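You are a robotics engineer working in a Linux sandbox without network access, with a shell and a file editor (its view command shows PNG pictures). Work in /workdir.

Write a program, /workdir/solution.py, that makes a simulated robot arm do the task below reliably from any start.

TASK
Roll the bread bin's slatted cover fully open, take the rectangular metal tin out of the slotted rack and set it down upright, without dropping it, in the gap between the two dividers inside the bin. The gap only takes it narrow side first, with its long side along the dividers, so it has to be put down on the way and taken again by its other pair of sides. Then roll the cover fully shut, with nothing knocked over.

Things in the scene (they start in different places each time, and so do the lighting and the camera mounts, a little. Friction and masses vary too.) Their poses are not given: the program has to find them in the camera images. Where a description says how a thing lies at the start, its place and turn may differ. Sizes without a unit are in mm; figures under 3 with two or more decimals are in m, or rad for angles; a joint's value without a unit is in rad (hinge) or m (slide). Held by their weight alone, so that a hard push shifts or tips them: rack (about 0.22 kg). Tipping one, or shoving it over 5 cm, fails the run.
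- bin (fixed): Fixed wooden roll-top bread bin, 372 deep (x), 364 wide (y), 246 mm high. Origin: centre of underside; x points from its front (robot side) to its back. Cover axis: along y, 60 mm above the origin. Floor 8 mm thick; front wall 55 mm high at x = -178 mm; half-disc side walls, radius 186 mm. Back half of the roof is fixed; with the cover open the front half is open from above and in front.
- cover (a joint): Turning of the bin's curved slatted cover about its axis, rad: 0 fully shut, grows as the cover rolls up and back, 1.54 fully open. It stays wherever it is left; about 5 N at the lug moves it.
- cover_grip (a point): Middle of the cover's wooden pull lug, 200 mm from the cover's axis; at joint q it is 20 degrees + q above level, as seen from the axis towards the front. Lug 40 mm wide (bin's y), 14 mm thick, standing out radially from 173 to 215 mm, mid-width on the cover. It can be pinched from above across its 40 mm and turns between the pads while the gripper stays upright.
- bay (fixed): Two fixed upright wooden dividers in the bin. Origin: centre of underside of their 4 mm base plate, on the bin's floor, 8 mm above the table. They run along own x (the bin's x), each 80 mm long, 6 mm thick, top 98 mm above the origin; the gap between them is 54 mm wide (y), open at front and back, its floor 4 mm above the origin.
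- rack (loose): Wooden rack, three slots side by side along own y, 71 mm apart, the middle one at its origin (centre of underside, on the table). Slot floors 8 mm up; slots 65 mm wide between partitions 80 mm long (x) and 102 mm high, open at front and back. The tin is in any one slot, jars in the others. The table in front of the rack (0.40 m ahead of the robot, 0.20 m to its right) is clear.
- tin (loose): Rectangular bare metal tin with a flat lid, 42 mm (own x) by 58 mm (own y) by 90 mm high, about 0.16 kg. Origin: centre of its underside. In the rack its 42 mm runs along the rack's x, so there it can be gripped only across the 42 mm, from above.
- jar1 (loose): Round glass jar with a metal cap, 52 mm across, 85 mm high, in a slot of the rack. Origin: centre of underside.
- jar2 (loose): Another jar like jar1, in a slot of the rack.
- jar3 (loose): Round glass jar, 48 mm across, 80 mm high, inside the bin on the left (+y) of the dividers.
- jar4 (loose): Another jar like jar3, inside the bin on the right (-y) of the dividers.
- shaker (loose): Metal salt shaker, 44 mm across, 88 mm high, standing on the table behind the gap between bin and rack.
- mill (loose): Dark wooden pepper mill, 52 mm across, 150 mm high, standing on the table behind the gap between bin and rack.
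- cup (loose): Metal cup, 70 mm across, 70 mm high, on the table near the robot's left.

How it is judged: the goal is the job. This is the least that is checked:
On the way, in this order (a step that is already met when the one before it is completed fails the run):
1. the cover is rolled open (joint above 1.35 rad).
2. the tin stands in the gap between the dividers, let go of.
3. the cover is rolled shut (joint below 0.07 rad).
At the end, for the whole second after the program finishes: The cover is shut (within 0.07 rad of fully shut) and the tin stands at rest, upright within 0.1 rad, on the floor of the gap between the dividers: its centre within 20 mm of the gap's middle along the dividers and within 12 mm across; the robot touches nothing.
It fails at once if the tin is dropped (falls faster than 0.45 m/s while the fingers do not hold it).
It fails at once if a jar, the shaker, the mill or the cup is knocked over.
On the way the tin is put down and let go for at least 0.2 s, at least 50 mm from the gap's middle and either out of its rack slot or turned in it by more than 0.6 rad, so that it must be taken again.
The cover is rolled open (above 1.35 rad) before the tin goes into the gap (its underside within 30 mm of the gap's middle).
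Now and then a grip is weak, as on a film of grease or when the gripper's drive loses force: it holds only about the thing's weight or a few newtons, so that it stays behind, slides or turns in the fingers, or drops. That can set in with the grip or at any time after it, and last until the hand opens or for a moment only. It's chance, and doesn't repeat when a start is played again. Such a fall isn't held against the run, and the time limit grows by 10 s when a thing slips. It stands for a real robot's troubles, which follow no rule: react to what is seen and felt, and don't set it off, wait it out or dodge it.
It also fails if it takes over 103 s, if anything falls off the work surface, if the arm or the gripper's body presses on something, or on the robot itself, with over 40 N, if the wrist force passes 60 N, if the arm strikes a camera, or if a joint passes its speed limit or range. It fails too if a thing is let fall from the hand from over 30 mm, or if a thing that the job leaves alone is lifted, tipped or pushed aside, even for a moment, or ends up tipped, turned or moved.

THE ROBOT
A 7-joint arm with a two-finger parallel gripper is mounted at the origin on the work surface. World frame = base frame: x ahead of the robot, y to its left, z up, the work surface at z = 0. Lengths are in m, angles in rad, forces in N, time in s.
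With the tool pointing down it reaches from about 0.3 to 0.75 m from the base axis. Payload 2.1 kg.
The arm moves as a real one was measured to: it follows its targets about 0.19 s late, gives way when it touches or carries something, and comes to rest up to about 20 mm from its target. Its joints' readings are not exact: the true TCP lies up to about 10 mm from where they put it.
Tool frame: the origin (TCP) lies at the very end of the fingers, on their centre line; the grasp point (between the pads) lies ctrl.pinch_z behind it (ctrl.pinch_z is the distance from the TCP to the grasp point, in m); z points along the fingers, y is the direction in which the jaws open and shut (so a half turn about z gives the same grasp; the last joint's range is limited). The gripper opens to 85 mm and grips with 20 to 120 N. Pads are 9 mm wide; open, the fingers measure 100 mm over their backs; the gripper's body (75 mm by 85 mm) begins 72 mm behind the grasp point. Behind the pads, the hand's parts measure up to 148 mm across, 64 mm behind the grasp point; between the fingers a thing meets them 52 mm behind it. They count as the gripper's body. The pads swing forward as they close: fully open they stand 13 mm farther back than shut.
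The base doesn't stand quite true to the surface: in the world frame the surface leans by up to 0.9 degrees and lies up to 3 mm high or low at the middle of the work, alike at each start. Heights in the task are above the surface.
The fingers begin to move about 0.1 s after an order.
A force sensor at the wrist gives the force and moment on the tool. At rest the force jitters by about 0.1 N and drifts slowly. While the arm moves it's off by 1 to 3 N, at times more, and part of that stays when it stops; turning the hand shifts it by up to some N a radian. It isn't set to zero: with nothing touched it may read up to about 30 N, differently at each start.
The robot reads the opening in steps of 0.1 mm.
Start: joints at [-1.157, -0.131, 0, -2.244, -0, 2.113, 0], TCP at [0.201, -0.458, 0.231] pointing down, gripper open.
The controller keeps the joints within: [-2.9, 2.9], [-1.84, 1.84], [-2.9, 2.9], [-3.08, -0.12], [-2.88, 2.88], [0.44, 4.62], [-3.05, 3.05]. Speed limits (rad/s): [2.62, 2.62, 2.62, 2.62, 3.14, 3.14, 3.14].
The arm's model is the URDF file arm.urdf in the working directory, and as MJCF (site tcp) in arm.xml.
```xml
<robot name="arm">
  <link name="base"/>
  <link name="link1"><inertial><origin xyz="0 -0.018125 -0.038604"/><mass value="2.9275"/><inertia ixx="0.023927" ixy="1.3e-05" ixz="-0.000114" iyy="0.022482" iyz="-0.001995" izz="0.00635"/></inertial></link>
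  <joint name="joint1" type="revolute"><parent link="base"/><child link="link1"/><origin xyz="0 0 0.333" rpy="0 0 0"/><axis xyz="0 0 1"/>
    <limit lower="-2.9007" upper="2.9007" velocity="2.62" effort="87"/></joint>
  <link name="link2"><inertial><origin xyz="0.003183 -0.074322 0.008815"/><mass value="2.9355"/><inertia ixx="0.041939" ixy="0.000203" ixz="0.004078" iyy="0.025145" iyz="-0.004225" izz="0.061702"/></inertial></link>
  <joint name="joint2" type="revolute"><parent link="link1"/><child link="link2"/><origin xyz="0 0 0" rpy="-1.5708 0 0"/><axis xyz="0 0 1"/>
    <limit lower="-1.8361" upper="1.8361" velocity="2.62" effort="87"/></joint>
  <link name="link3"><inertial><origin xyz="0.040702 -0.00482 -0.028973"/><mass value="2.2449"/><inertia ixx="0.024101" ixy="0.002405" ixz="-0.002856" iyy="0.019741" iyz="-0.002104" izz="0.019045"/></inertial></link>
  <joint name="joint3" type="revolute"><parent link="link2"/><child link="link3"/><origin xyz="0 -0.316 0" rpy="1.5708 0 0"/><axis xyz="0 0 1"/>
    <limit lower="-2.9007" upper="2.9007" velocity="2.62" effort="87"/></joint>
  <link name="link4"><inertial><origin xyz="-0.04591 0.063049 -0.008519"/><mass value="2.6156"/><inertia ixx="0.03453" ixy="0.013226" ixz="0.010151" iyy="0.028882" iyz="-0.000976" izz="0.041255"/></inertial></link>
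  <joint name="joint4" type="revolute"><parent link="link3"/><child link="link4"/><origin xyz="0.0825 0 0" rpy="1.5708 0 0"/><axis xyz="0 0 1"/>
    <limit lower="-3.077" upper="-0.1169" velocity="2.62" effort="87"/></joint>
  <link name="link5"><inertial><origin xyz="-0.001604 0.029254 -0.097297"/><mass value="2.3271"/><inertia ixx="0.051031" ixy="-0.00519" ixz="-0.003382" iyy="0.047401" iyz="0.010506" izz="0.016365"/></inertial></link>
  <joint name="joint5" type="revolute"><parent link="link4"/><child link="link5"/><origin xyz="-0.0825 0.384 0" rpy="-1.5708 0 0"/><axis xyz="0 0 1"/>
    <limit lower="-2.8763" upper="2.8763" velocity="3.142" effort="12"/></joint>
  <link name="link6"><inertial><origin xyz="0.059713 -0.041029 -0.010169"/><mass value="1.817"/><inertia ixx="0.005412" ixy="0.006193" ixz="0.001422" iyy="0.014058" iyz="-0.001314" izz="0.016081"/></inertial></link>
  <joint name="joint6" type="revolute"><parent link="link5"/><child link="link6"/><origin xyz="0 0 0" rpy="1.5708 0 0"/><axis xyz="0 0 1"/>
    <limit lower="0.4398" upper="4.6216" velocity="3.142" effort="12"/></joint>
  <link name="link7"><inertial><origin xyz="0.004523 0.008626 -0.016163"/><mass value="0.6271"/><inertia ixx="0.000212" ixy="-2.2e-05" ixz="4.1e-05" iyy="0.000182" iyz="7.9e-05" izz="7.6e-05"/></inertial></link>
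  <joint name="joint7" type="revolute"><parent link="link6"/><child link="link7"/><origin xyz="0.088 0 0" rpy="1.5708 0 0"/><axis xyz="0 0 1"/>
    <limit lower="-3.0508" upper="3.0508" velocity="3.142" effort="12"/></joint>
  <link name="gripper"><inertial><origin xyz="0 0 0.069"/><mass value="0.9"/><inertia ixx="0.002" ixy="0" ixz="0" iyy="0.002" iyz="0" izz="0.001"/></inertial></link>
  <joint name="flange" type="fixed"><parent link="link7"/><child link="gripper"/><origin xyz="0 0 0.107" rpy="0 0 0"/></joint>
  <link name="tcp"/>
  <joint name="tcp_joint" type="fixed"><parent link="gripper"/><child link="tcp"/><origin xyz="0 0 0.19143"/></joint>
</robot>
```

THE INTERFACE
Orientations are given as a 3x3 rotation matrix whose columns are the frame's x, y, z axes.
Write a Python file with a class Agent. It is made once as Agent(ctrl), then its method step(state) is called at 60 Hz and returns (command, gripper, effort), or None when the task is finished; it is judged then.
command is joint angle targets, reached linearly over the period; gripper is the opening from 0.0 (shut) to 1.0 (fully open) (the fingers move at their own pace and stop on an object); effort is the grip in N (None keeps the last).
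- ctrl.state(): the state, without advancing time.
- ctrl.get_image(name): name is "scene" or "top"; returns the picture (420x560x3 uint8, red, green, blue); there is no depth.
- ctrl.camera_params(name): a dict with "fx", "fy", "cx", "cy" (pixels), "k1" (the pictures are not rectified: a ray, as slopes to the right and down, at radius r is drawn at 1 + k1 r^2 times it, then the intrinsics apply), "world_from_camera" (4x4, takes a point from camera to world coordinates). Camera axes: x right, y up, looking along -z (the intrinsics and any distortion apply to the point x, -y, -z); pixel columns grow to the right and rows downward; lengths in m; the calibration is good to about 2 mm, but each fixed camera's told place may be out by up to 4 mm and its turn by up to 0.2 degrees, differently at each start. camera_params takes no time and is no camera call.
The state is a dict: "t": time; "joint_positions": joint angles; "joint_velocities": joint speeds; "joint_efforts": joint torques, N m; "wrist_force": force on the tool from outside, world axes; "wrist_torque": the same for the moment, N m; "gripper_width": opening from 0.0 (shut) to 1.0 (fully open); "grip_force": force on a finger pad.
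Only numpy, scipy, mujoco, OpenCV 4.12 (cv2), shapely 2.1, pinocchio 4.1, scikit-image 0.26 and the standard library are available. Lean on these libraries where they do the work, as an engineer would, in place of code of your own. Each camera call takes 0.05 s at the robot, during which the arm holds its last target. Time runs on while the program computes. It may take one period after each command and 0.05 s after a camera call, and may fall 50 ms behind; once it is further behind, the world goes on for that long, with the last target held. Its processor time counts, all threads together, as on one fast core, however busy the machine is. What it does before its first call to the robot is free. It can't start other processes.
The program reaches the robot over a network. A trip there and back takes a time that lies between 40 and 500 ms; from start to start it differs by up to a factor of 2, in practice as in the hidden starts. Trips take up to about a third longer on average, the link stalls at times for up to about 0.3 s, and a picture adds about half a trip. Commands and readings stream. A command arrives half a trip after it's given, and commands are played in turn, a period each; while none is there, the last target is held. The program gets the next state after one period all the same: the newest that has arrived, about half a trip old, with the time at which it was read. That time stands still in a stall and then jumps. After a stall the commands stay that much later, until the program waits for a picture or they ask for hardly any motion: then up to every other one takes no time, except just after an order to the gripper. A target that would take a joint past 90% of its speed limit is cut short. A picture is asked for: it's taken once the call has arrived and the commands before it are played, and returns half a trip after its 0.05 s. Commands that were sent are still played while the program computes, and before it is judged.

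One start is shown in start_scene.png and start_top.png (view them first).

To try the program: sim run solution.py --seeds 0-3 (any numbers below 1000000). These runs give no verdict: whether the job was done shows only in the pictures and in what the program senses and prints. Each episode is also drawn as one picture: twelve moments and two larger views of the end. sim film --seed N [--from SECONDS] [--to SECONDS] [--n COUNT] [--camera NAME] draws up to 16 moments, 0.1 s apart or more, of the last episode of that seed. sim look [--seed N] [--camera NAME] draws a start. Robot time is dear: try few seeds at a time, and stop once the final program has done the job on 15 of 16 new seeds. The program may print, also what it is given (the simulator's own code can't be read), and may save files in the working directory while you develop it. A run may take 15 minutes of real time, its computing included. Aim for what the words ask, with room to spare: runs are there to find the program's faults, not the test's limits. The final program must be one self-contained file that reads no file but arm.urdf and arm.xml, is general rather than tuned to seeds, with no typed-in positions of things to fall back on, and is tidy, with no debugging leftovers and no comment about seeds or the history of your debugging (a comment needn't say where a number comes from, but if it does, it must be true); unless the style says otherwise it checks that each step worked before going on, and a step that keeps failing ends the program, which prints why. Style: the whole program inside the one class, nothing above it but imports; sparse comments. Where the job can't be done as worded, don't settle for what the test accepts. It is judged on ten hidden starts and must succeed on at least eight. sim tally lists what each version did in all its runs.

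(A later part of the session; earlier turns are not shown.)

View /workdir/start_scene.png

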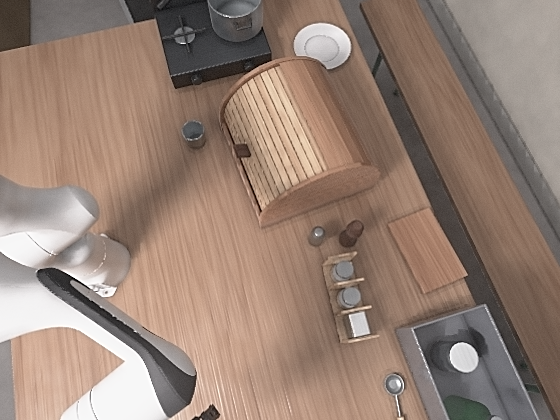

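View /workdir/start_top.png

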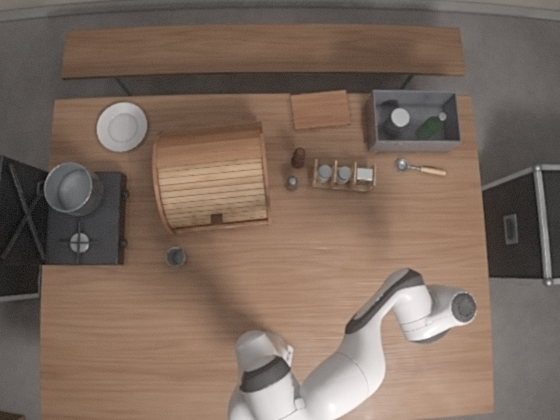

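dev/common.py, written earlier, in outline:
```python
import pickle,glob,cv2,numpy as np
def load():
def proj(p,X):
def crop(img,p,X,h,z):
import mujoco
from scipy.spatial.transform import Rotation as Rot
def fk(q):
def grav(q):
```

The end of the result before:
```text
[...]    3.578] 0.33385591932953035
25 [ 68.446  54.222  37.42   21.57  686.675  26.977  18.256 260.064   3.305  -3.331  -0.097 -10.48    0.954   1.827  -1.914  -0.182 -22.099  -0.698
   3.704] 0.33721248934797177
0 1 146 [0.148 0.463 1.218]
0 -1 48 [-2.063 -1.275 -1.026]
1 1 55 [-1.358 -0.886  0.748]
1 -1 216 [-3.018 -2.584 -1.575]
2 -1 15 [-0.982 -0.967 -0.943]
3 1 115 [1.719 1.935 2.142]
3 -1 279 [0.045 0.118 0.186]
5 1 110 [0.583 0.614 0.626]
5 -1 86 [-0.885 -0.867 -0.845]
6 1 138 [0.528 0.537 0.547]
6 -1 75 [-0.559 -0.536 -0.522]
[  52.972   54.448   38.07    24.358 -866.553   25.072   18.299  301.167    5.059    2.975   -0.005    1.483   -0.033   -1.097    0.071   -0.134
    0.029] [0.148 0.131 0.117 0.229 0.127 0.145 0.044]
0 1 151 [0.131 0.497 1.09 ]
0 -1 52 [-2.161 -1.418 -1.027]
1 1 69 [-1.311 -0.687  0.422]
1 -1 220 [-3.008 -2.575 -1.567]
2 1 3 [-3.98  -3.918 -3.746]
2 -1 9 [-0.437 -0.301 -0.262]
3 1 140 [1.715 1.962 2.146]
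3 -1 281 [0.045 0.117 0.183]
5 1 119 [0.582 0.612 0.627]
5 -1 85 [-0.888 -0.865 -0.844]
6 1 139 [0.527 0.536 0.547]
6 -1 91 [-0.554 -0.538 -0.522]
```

```bash
cd /workdir/dev; cat > id3.py <<'E'
from common import *
np.set_printoptions(precision=3,suppress=True,linewidth=170)
fs=sorted(glob.glob('log/id*.pkl'))
def Jf(q,off):
    p,R,J=fk(q); r=-off*R[:,2]; J=J.copy(); J[:3]+=np.cross(J[3:].T,r).T; return J
for f in fs[::-1]:
    log,ims=pickle.load(open(f,'rb'))
    t=np.array([l[0]['t'] for l in log]); q=np.array([l[0]['joint_positions'] for l in log]); c=np.array([l[1] for l in log])
    v=np.array([l[0]['joint_velocities'] for l in log]);G=np.array([grav(x) for x in q]);tau=np.array([l[0]['joint_efforts'] for l in log])-G
    idx=[i for i in range(35,len(t)) if np.abs(c[i]-c[i-35]).max()<1e-5]
    for off in (0,.1,.15,.19143,.25):
        A=[];b=[]
        for i in idx:
            J=Jf(q[i],off); e=c[i]-q[i]
            A.append(np.c_[np.diag(e),J[:3].T@J[:3]@e,J[3:].T@J[3:]@e,J[2],np.eye(7)]);b.append(tau[i])
        A=np.vstack(A);b=np.hstack(b); x=np.linalg.lstsq(A,b,rcond=1e-9)[0]; print(off,x,(A@x-b).reshape(-1,7).std(0))
    if f==fs[-1]:
      for lag in range(11,19):
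        A=[];b=[]
        for i in list(range(40,300))+list(range(600,1400)):
            J=Jf(q[i],.19143); e=c[i-lag]-q[i]
            A.append(np.c_[np.diag(e),J[:3].T@J[:3]@e,J[3:].T@J[3:]@e,-np.diag(v[i]),-J[:3].T@J[:3]@v[i],-J[3:].T@J[3:]@v[i],J[2],np.eye(7)]);b.append(tau[i])
        A=np.vstack(A);b=np.hstack(b); x=np.linalg.lstsq(A,b,rcond=1e-9)[0]; print(lag,x[:19],(A@x-b).std())
E
python3 id3.py
```

```text
0 [  53.922   54.53    36.49    25.477 -546.025   24.959   18.189  299.616    5.255    2.958    0.005    1.474   -0.022   -1.083    0.072   -0.135    0.026] [0.147 0.131 0.114 0.215 0.125 0.144 0.043]
0.1 [ 44.369  44.23   46.21   23.446 -34.568  26.364  13.659 363.64   10.614   1.568  -0.02    0.92   -0.029  -0.604   0.051  -0.052   0.013] [0.108 0.067 0.078 0.102 0.073 0.089 0.021]
0.15 [ 41.93   37.24   48.813  23.554 483.47   26.342  12.165 381.484  12.382   0.869  -0.022   0.594  -0.028  -0.346   0.039  -0.027   0.009] [0.095 0.049 0.079 0.05  0.038 0.043 0.014]
0.19143 [ 41.138  30.826  49.573  24.333 993.397  25.792  11.438 388.682  13.242   0.336  -0.019   0.322  -0.024  -0.143   0.028  -0.017   0.007] [0.086 0.036 0.082 0.036 0.024 0.011 0.011]
0.25 [  42.101   21.5     48.273   26.48  1781.468   24.197   11.334  385.722   13.365   -0.285   -0.007   -0.035   -0.014    0.103    0.014   -0.024    0.006] [0.077 0.041 0.085 0.075 0.068 0.072 0.011]
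11 [  39.889   27.439   11.219   23.183 2469.401   27.146   18.026  284.812    4.704    7.042    6.022    4.214    6.184   -7.672    3.851    3.101   39.278    1.085
    0.056] 0.1672531999174683
12 [  41.946   28.277   20.128   24.316 1803.843   26.779   15.963  317.909    7.537    6.866    6.183    5.313    6.206   -5.54     3.442    2.519   39.915    1.438
    0.018] 0.1259642216529874
13 [  42.824   29.029   30.389   25.135 1129.457   26.201   13.664  352.022   10.528    6.453    6.317    5.954    6.101   -3.015    2.986    1.966   39.586    1.711
   -0.009] 0.08375795190265298
14 [ 42.409  29.838  41.211  25.594 506.024  25.535  11.369 384.359  13.374   5.835   6.437   5.988   5.867  -0.14    2.51    1.491  37.893   1.856  -0.013] 0.0502286814638454
15 [ 40.894  30.835  51.517  25.694  -4.609  24.918   9.354 411.627  15.742   5.086   6.538   5.362   5.513   2.938   2.037   1.125  34.571   1.842   0.022] 0.055515129763470325
16 [  38.741   32.041   60.246   25.488 -360.018   24.457    7.84   431.133   17.383    4.296    6.582    4.156    5.061    6.001    1.578    0.875   29.629    1.672
    0.112] 0.09290941101005412
17 [  36.51    33.321   66.717   25.067 -552.963   24.189    6.917  441.822   18.228    3.534    6.518    2.559    4.543    8.819    1.136    0.719   23.382    1.385
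    0.261] 0.13517477410517492
18 [  34.659   34.444   70.806   24.53  -610.544   24.083    6.526  444.541   18.397    2.836    6.302    0.8      3.99    11.222    0.705    0.618   16.326    1.034
    0.463] 0.1746718746421229
0 [  52.972   54.448   38.07    24.358 -866.553   25.072   18.299  301.167    5.059    2.975   -0.005    1.483   -0.033   -1.097    0.071   -0.134    0.029] [0.148 0.131 0.117 0.229 0.127 0.145 0.044]
0.1 [  43.397   44.169   47.34    22.334 -338.236   26.439   13.666  367.016   10.537    1.52    -0.029    0.904   -0.035   -0.593    0.05    -0.047    0.016] [0.108 0.067 0.08  0.122 0.075 0.09  0.022]
0.15 [ 40.986  37.164  49.747  22.444 223.201  26.405  12.145 385.239  12.335   0.794  -0.03    0.566  -0.032  -0.324   0.038  -0.019   0.011] [0.094 0.049 0.08  0.081 0.04  0.044 0.016]
0.19143 [ 40.26   30.748  50.352  23.223 790.888  25.849  11.421 392.321  13.191   0.244  -0.026   0.286  -0.027  -0.114   0.027  -0.009   0.009] [0.085 0.036 0.083 0.075 0.024 0.011 0.014]
0.25 [  41.389   21.477   48.857   25.36  1686.891   24.26    11.367  388.444   13.255   -0.385   -0.013   -0.076   -0.017    0.139    0.013   -0.015    0.009] [0.077 0.042 0.085 0.106 0.068 0.072 0.014]
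```

```bash
cd /workdir/dev; cat > id4.py <<'E'
from common import *
from scipy.signal import savgol_filter as sg
np.set_printoptions(precision=3,suppress=True,linewidth=170)
fs=sorted(glob.glob('log/id*.pkl'))
log,ims=pickle.load(open(fs[1],'rb'))
t=np.array([l[0]['t'] for l in log]); q=np.array([l[0]['joint_positions'] for l in log]); c=np.array([l[1] for l in log])
v=np.array([l[0]['joint_velocities'] for l in log]);tau=np.array([l[0]['joint_efforts'] for l in log])
a=sg(v,9,2,deriv=1,delta=1/60,axis=0)
r=[]
for i in range(len(t)):
    d.qpos[:]=q[i];d.qvel[:]=v[i];d.qacc[:]=a[i];mujoco.mj_inverse(m,d); r.append(tau[i]-d.qfrc_inverse)
r=np.array(r)
plot('a.png',[('j%d'%(j+1),t,np.c_[r[:,j],np.clip(v[:,j]*20,-1,1),q[:,j]-q[:,j].mean()]) for j in range(7)])
for j in (0,1,3,5,6):
    k=np.abs(v[:,j])>.015; G=np.array([grav(x)[j] for x in q[k]]); s=np.sign(v[k,j])
    for A in (np.c_[s,v[k,j],np.ones(k.sum())],np.c_[s,v[k,j],np.ones(k.sum()),G,s*np.abs(G),q[k,j]]):
        x=np.linalg.lstsq(A,r[k,j],rcond=1e-9)[0];print(j,x,(A@x-r[k,j]).std())
E
python3 id4.py
```

View /workdir/dev/a.png

```text
0 [ 0.966 -0.46  -0.486] 0.12431041002167947
0 [ 0.949 -0.609 -0.486  0.     0.    -0.245] 0.068951903214829
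1 [ 1.032  0.287 -1.425] 0.39114786646299815
1 [0.707 0.012 0.543 0.065 0.014 0.971] 0.05226378034866174
3 [0.917 0.047 1.014] 0.09552954208701557
3 [-0.028 -0.027 -0.842  0.075  0.041 -0.051] 0.060066891829773074
5 [ 0.71   0.076 -0.132] 0.03027357741420766
5 [ 0.769  0.081  0.011 -0.104 -0.025  0.053] 0.02718195024892755
6 [ 0.532 -0.038  0.012] 0.03366116485160482
6 [ 0.503 -0.03   0.004 -0.86  32.796  0.011] 0.03202710200268091
```

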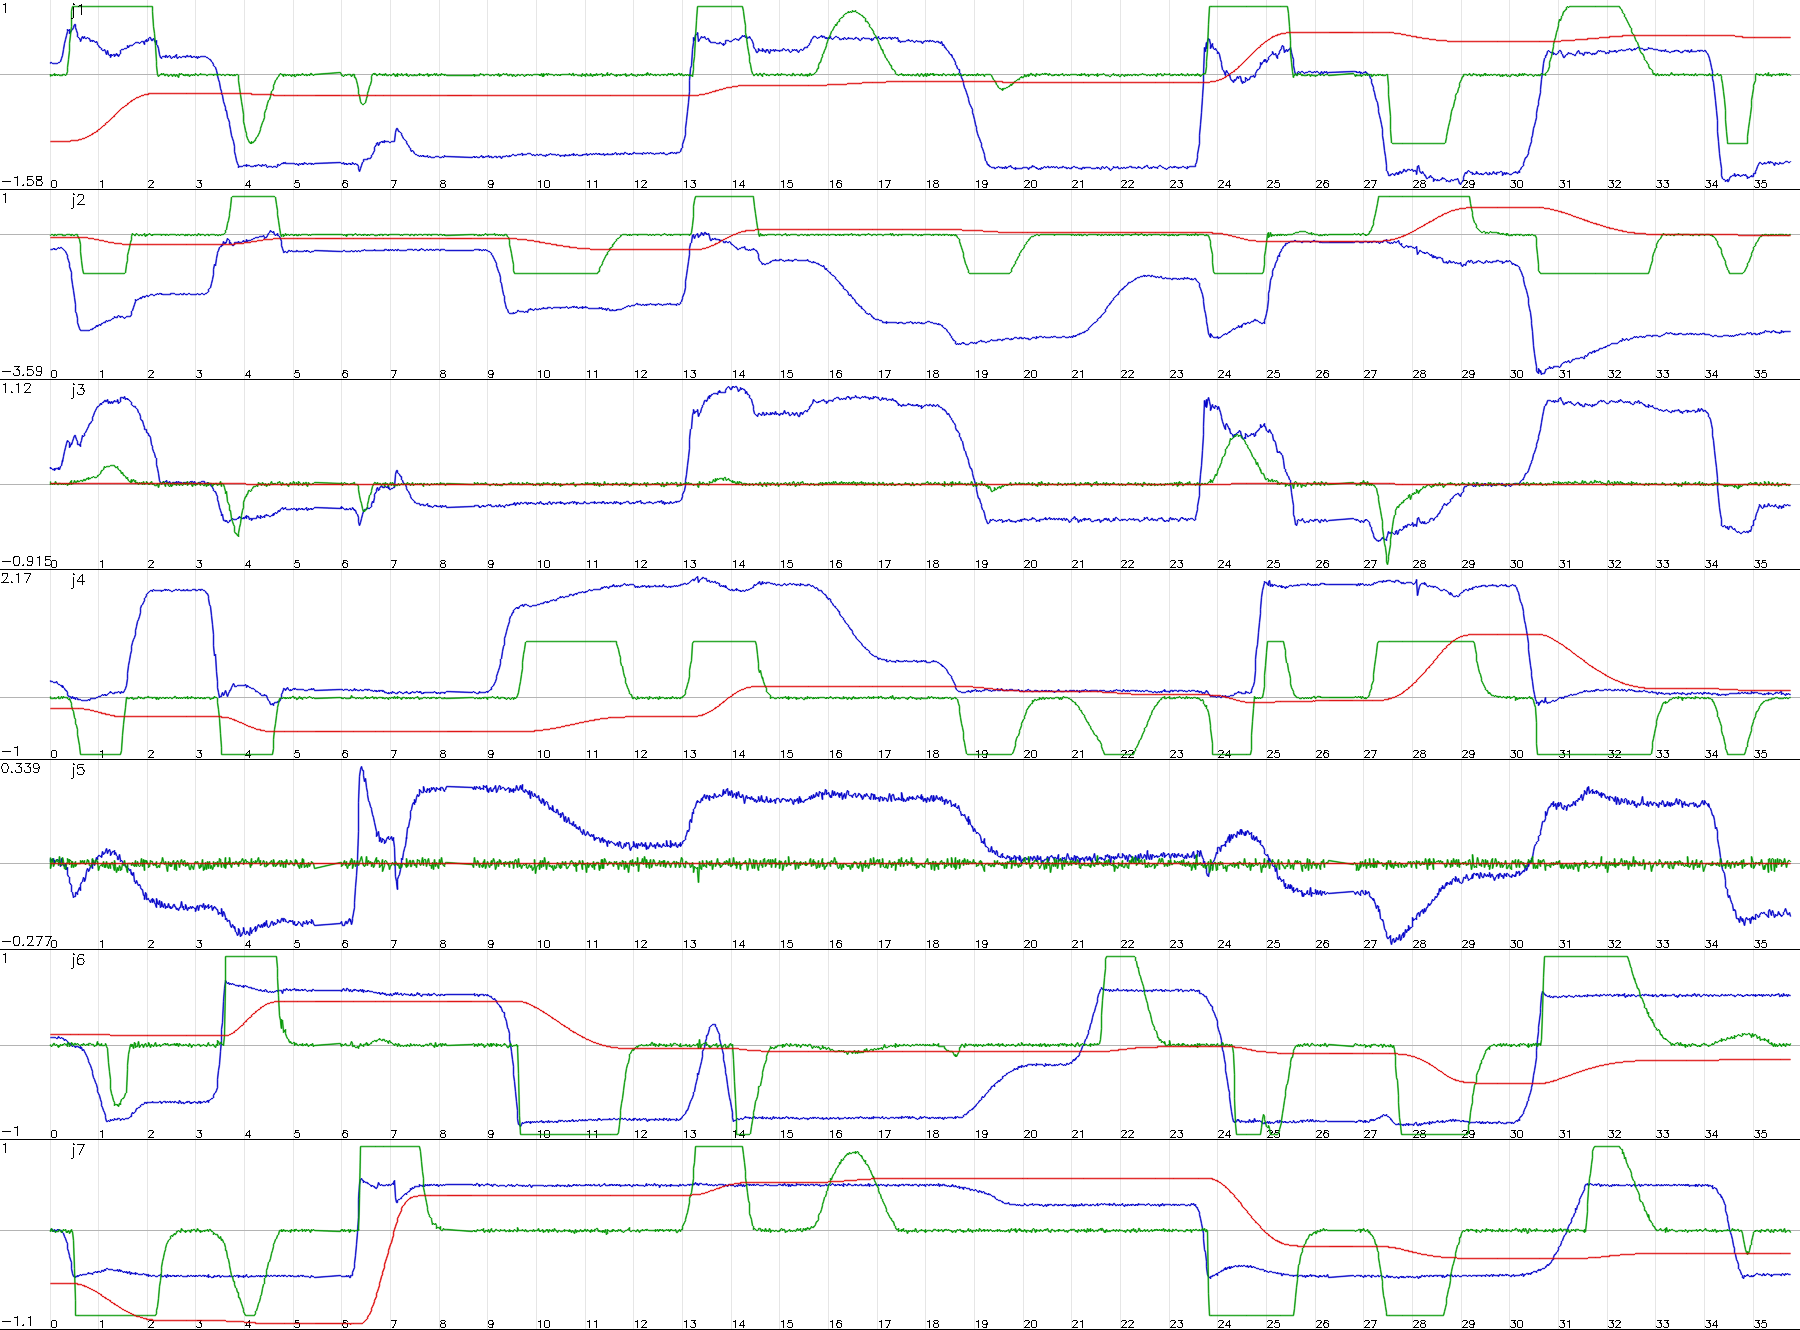

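```bash
cd /workdir/dev; cat > v3.py <<'E'
from common import *
D=load()
rows=[]
for n in ('scene','top'):
  for k in (0,1):
    r=[]
    for i in (1,5,12,13,14):
        im=cv2.GaussianBlur(D[i][n]['imgs'][0].astype(np.float32),(0,0),.8); R,G,B=im.transpose(2,0,1)
        f=((G-B)/(R-B+8)-.1)*400 if k==0 else (R-B)/(R+G+B+20)*900
        f=np.clip(f,0,255).astype(np.uint8)
        r.append(crop(np.dstack([f]*3),D[i][n]['p'],[.62,0,.1],135 if n=='top' else 135,1))
    rows.append(np.hstack(r))
cv2.imwrite('a.png',cv2.resize(np.vstack(rows),None,fx=1.4,fy=1.4))
E
python3 v3.py
```

View /workdir/dev/a.png

```text
/workdir/dev/v3.py:9: RuntimeWarning: divide by zero encountered in divide
  f=((G-B)/(R-B+8)-.1)*400 if k==0 else (R-B)/(R+G+B+20)*900
```

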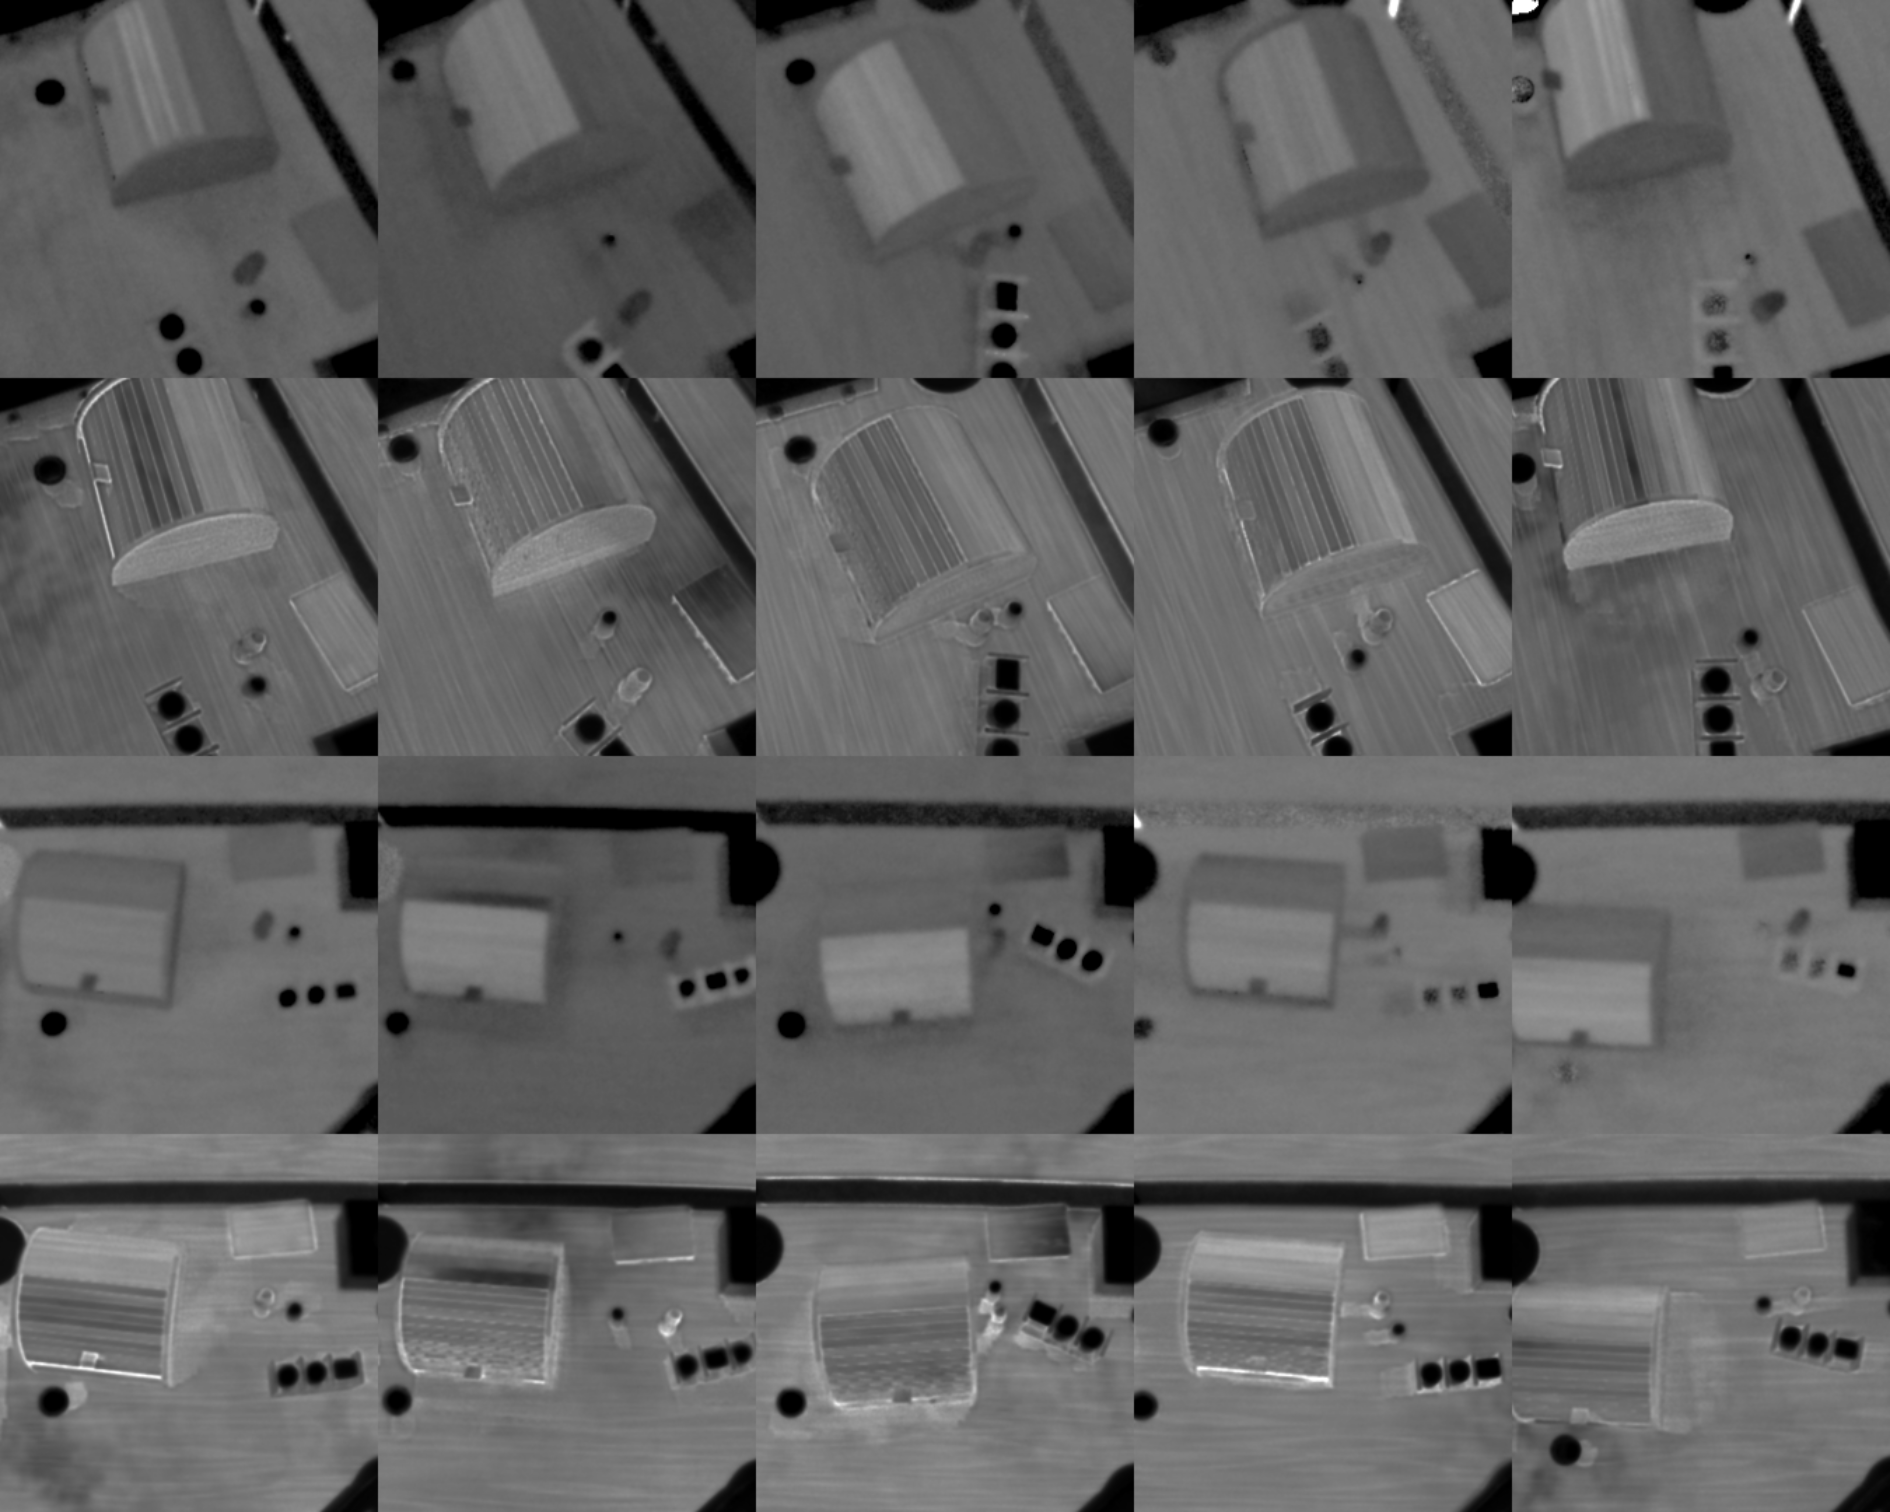

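```bash
cd /workdir/dev; cat > v4.py <<'E'
from common import *
from scipy.optimize import minimize
import itertools,time
np.set_printoptions(precision=4,suppress=True,linewidth=170)
D=load()
def feats(ims):
    im=cv2.GaussianBlur(np.mean(ims,0).astype(np.float32),(0,0),.7); R,G,B=im.transpose(2,0,1)
    return np.dstack([np.clip((G-B)/np.maximum(R-B+8,8),0,1),np.log(R+G+B+20)])
def samp(F,uv):
    s=uv.shape[:-1]; uv=uv.reshape(-1,s[-1],2).astype(np.float32)
    return cv2.remap(F,uv,None,cv2.INTER_LINEAR,borderMode=cv2.BORDER_REPLICATE).reshape(*s,-1)
def place(P,X):
    P=np.atleast_2d(P);c,s=np.cos(P[:,2:3]),np.sin(P[:,2:3])
    return np.stack([P[:,:1]+c*X[:,0]-s*X[:,1],P[:,1:2]+s*X[:,0]+c*X[:,1],X[:,2]+0*c],-1)
def cyl(r,a,y):
    r,a,y=np.broadcast_arrays(r,a,y); return np.stack([-r*np.cos(a),y,.06+r*np.sin(a)],-1)
def model(dl,ar=1.95,rr=.182,hw=.17,rc=.176):
    a=np.linspace(.35,1.85,25);y=np.linspace(-.16,.16,25)
    A=[cyl(rc,a,hw-dl),cyl(.186,a,-hw+dl),cyl(rr,ar-dl/rr,y)];B=[cyl(rc,a,hw+dl),cyl(.186,a,-hw-dl),cyl(rr,ar+dl/rr,y)]
    return np.vstack(A),np.vstack(B)
out=[];U={'scene':[],'top':[]}
for e in D:
    r=[]
    for n in ('top','scene'):
        F=feats(e[n]['imgs']);p=e[n]['p']
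        def sc(P,dl):
            A,B=model(dl);return np.tanh((samp(F,proj(p,place(P,A)))-samp(F,proj(p,place(P,B))))[...,0]/.15).mean(1)
        if n=='top':
            G=np.array(list(itertools.product(np.arange(.5,.8,.012),np.arange(.05,.35,.012),np.arange(-.3,.31,.06))));P=G[sc(G,.012).argmax()]
        for dl in (.008,.004):
            P=minimize(lambda P:-sc(P,dl)[0],P,method='Nelder-Mead',options=dict(initial_simplex=P+np.r_[np.zeros((1,3)),np.diag([.005,.005,.03])],xatol=1e-4)).x
        r+= [P,sc(P,.004)]
    print(*r,(r[2]-r[0])*1e3); out.append(r)
pickle.dump(out,open('binp.pkl','wb'))
rows=[]
for n,k in (('top',0),('scene',2)):
    r=[]
    for i in (1,12,14):
        im=cv2.resize(D[i][n]['imgs'][0][:,:,::-1],None,fx=4,fy=4,interpolation=cv2.INTER_CUBIC);p=D[i][n]['p'];P=out[i][k]
        a=np.linspace(0,np.pi,40);y=np.linspace(-.17,.17,20)
        X=np.vstack([cyl(.186,a,s) for s in(-.182,-.17,.17,.182)]+[cyl(.182,1.95,y),np.c_[y/.17*.186,y*0-.182,y*0],np.c_[y*0-.182,y,y*0+.055],cyl(np.array([.173,.215,.173,.215]),.349,np.array([.02,.02,-.02,-.02]))])
        for u in proj(p,place(P,X)[0]): cv2.circle(im,tuple(np.round((u+.5)*4-.5).astype(int)),1,(255,0,0),-1)
        c=(proj(p,[P[0],P[1],.14])*4).astype(int); im=np.pad(im,((350,350),(350,350),(0,0))); r.append(im[c[1]:c[1]+700,c[0]:c[0]+700])
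    rows.append(np.hstack(r))
cv2.imwrite('a.png',np.vstack(rows))
E
python3 v4.py
```

View /workdir/dev/a.png

```text
[ 0.6394  0.2221 -0.1129] [0.1545] [ 0.629   0.2255 -0.0993] [0.1984] [-10.4047   3.3332  13.5605]
[ 0.5078  0.2877 -0.1682] [0.2183] [ 0.4976  0.2947 -0.1019] [0.0393] [-10.2234   6.9621  66.3271]
[ 0.5378  0.2898 -0.0815] [0.2269] [ 0.5408  0.2739 -0.101 ] [0.0812] [  2.9547 -15.9235 -19.5434]
[0.6174 0.1235 0.1042] [0.2238] [0.6202 0.1112 0.131 ] [0.3132] [  2.7965 -12.2667  26.7924]
[ 0.5919  0.1824 -0.0588] [0.2098] [ 0.59    0.1781 -0.0428] [0.2139] [-1.8692 -4.2638 15.9364]
[ 0.6111  0.21   -0.0559] [0.2298] [ 0.6092  0.2123 -0.059 ] [0.1947] [-1.9478  2.3428 -3.0557]
[ 0.6003  0.2895 -0.1525] [0.1785] [ 0.5992  0.2883 -0.1354] [0.1208] [-1.0563 -1.1382 17.0747]
[ 0.5254  0.2867 -0.095 ] [0.2213] [0.5264 0.2395 0.159 ] [0.1891] [  0.9962 -47.2577 254.0199]
[ 0.5141  0.288  -0.144 ] [0.221] [0.4963 0.2462 0.0836] [0.0677] [-17.7588 -41.8135 227.6399]
[ 0.5104  0.2891 -0.159 ] [0.2222] [ 0.4995  0.2873 -0.0555] [0.0602] [-10.8755  -1.7853 103.4562]
[ 0.65    0.1473 -0.0805] [0.1704] [ 0.6527  0.1489 -0.0699] [0.1927] [ 2.7306  1.6364 10.5367]
[0.8043 0.2219 0.0038] [0.1723] [0.7854 0.1563 0.0005] [0.2804] [-18.9541 -65.5629  -3.3315]
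[0.5508 0.1094 0.0827] [0.1658] [0.5515 0.1076 0.1051] [0.1831] [ 0.7558 -1.8414 22.39  ]
[ 0.4982  0.282  -0.2396] [0.2178] [0.4912 0.2194 0.1771] [0.0949] [ -6.963  -62.5682 416.732 ]
[ 0.4952  0.2937 -0.0785] [0.2996] [ 0.4879  0.2742 -0.0267] [0.2338] [ -7.3021 -19.5178  51.7926]
[ 0.5969  0.2931 -0.1432] [0.1844] [ 0.5923  0.2413 -0.138 ] [0.1252] [ -4.5782 -51.8641   5.1921]
```

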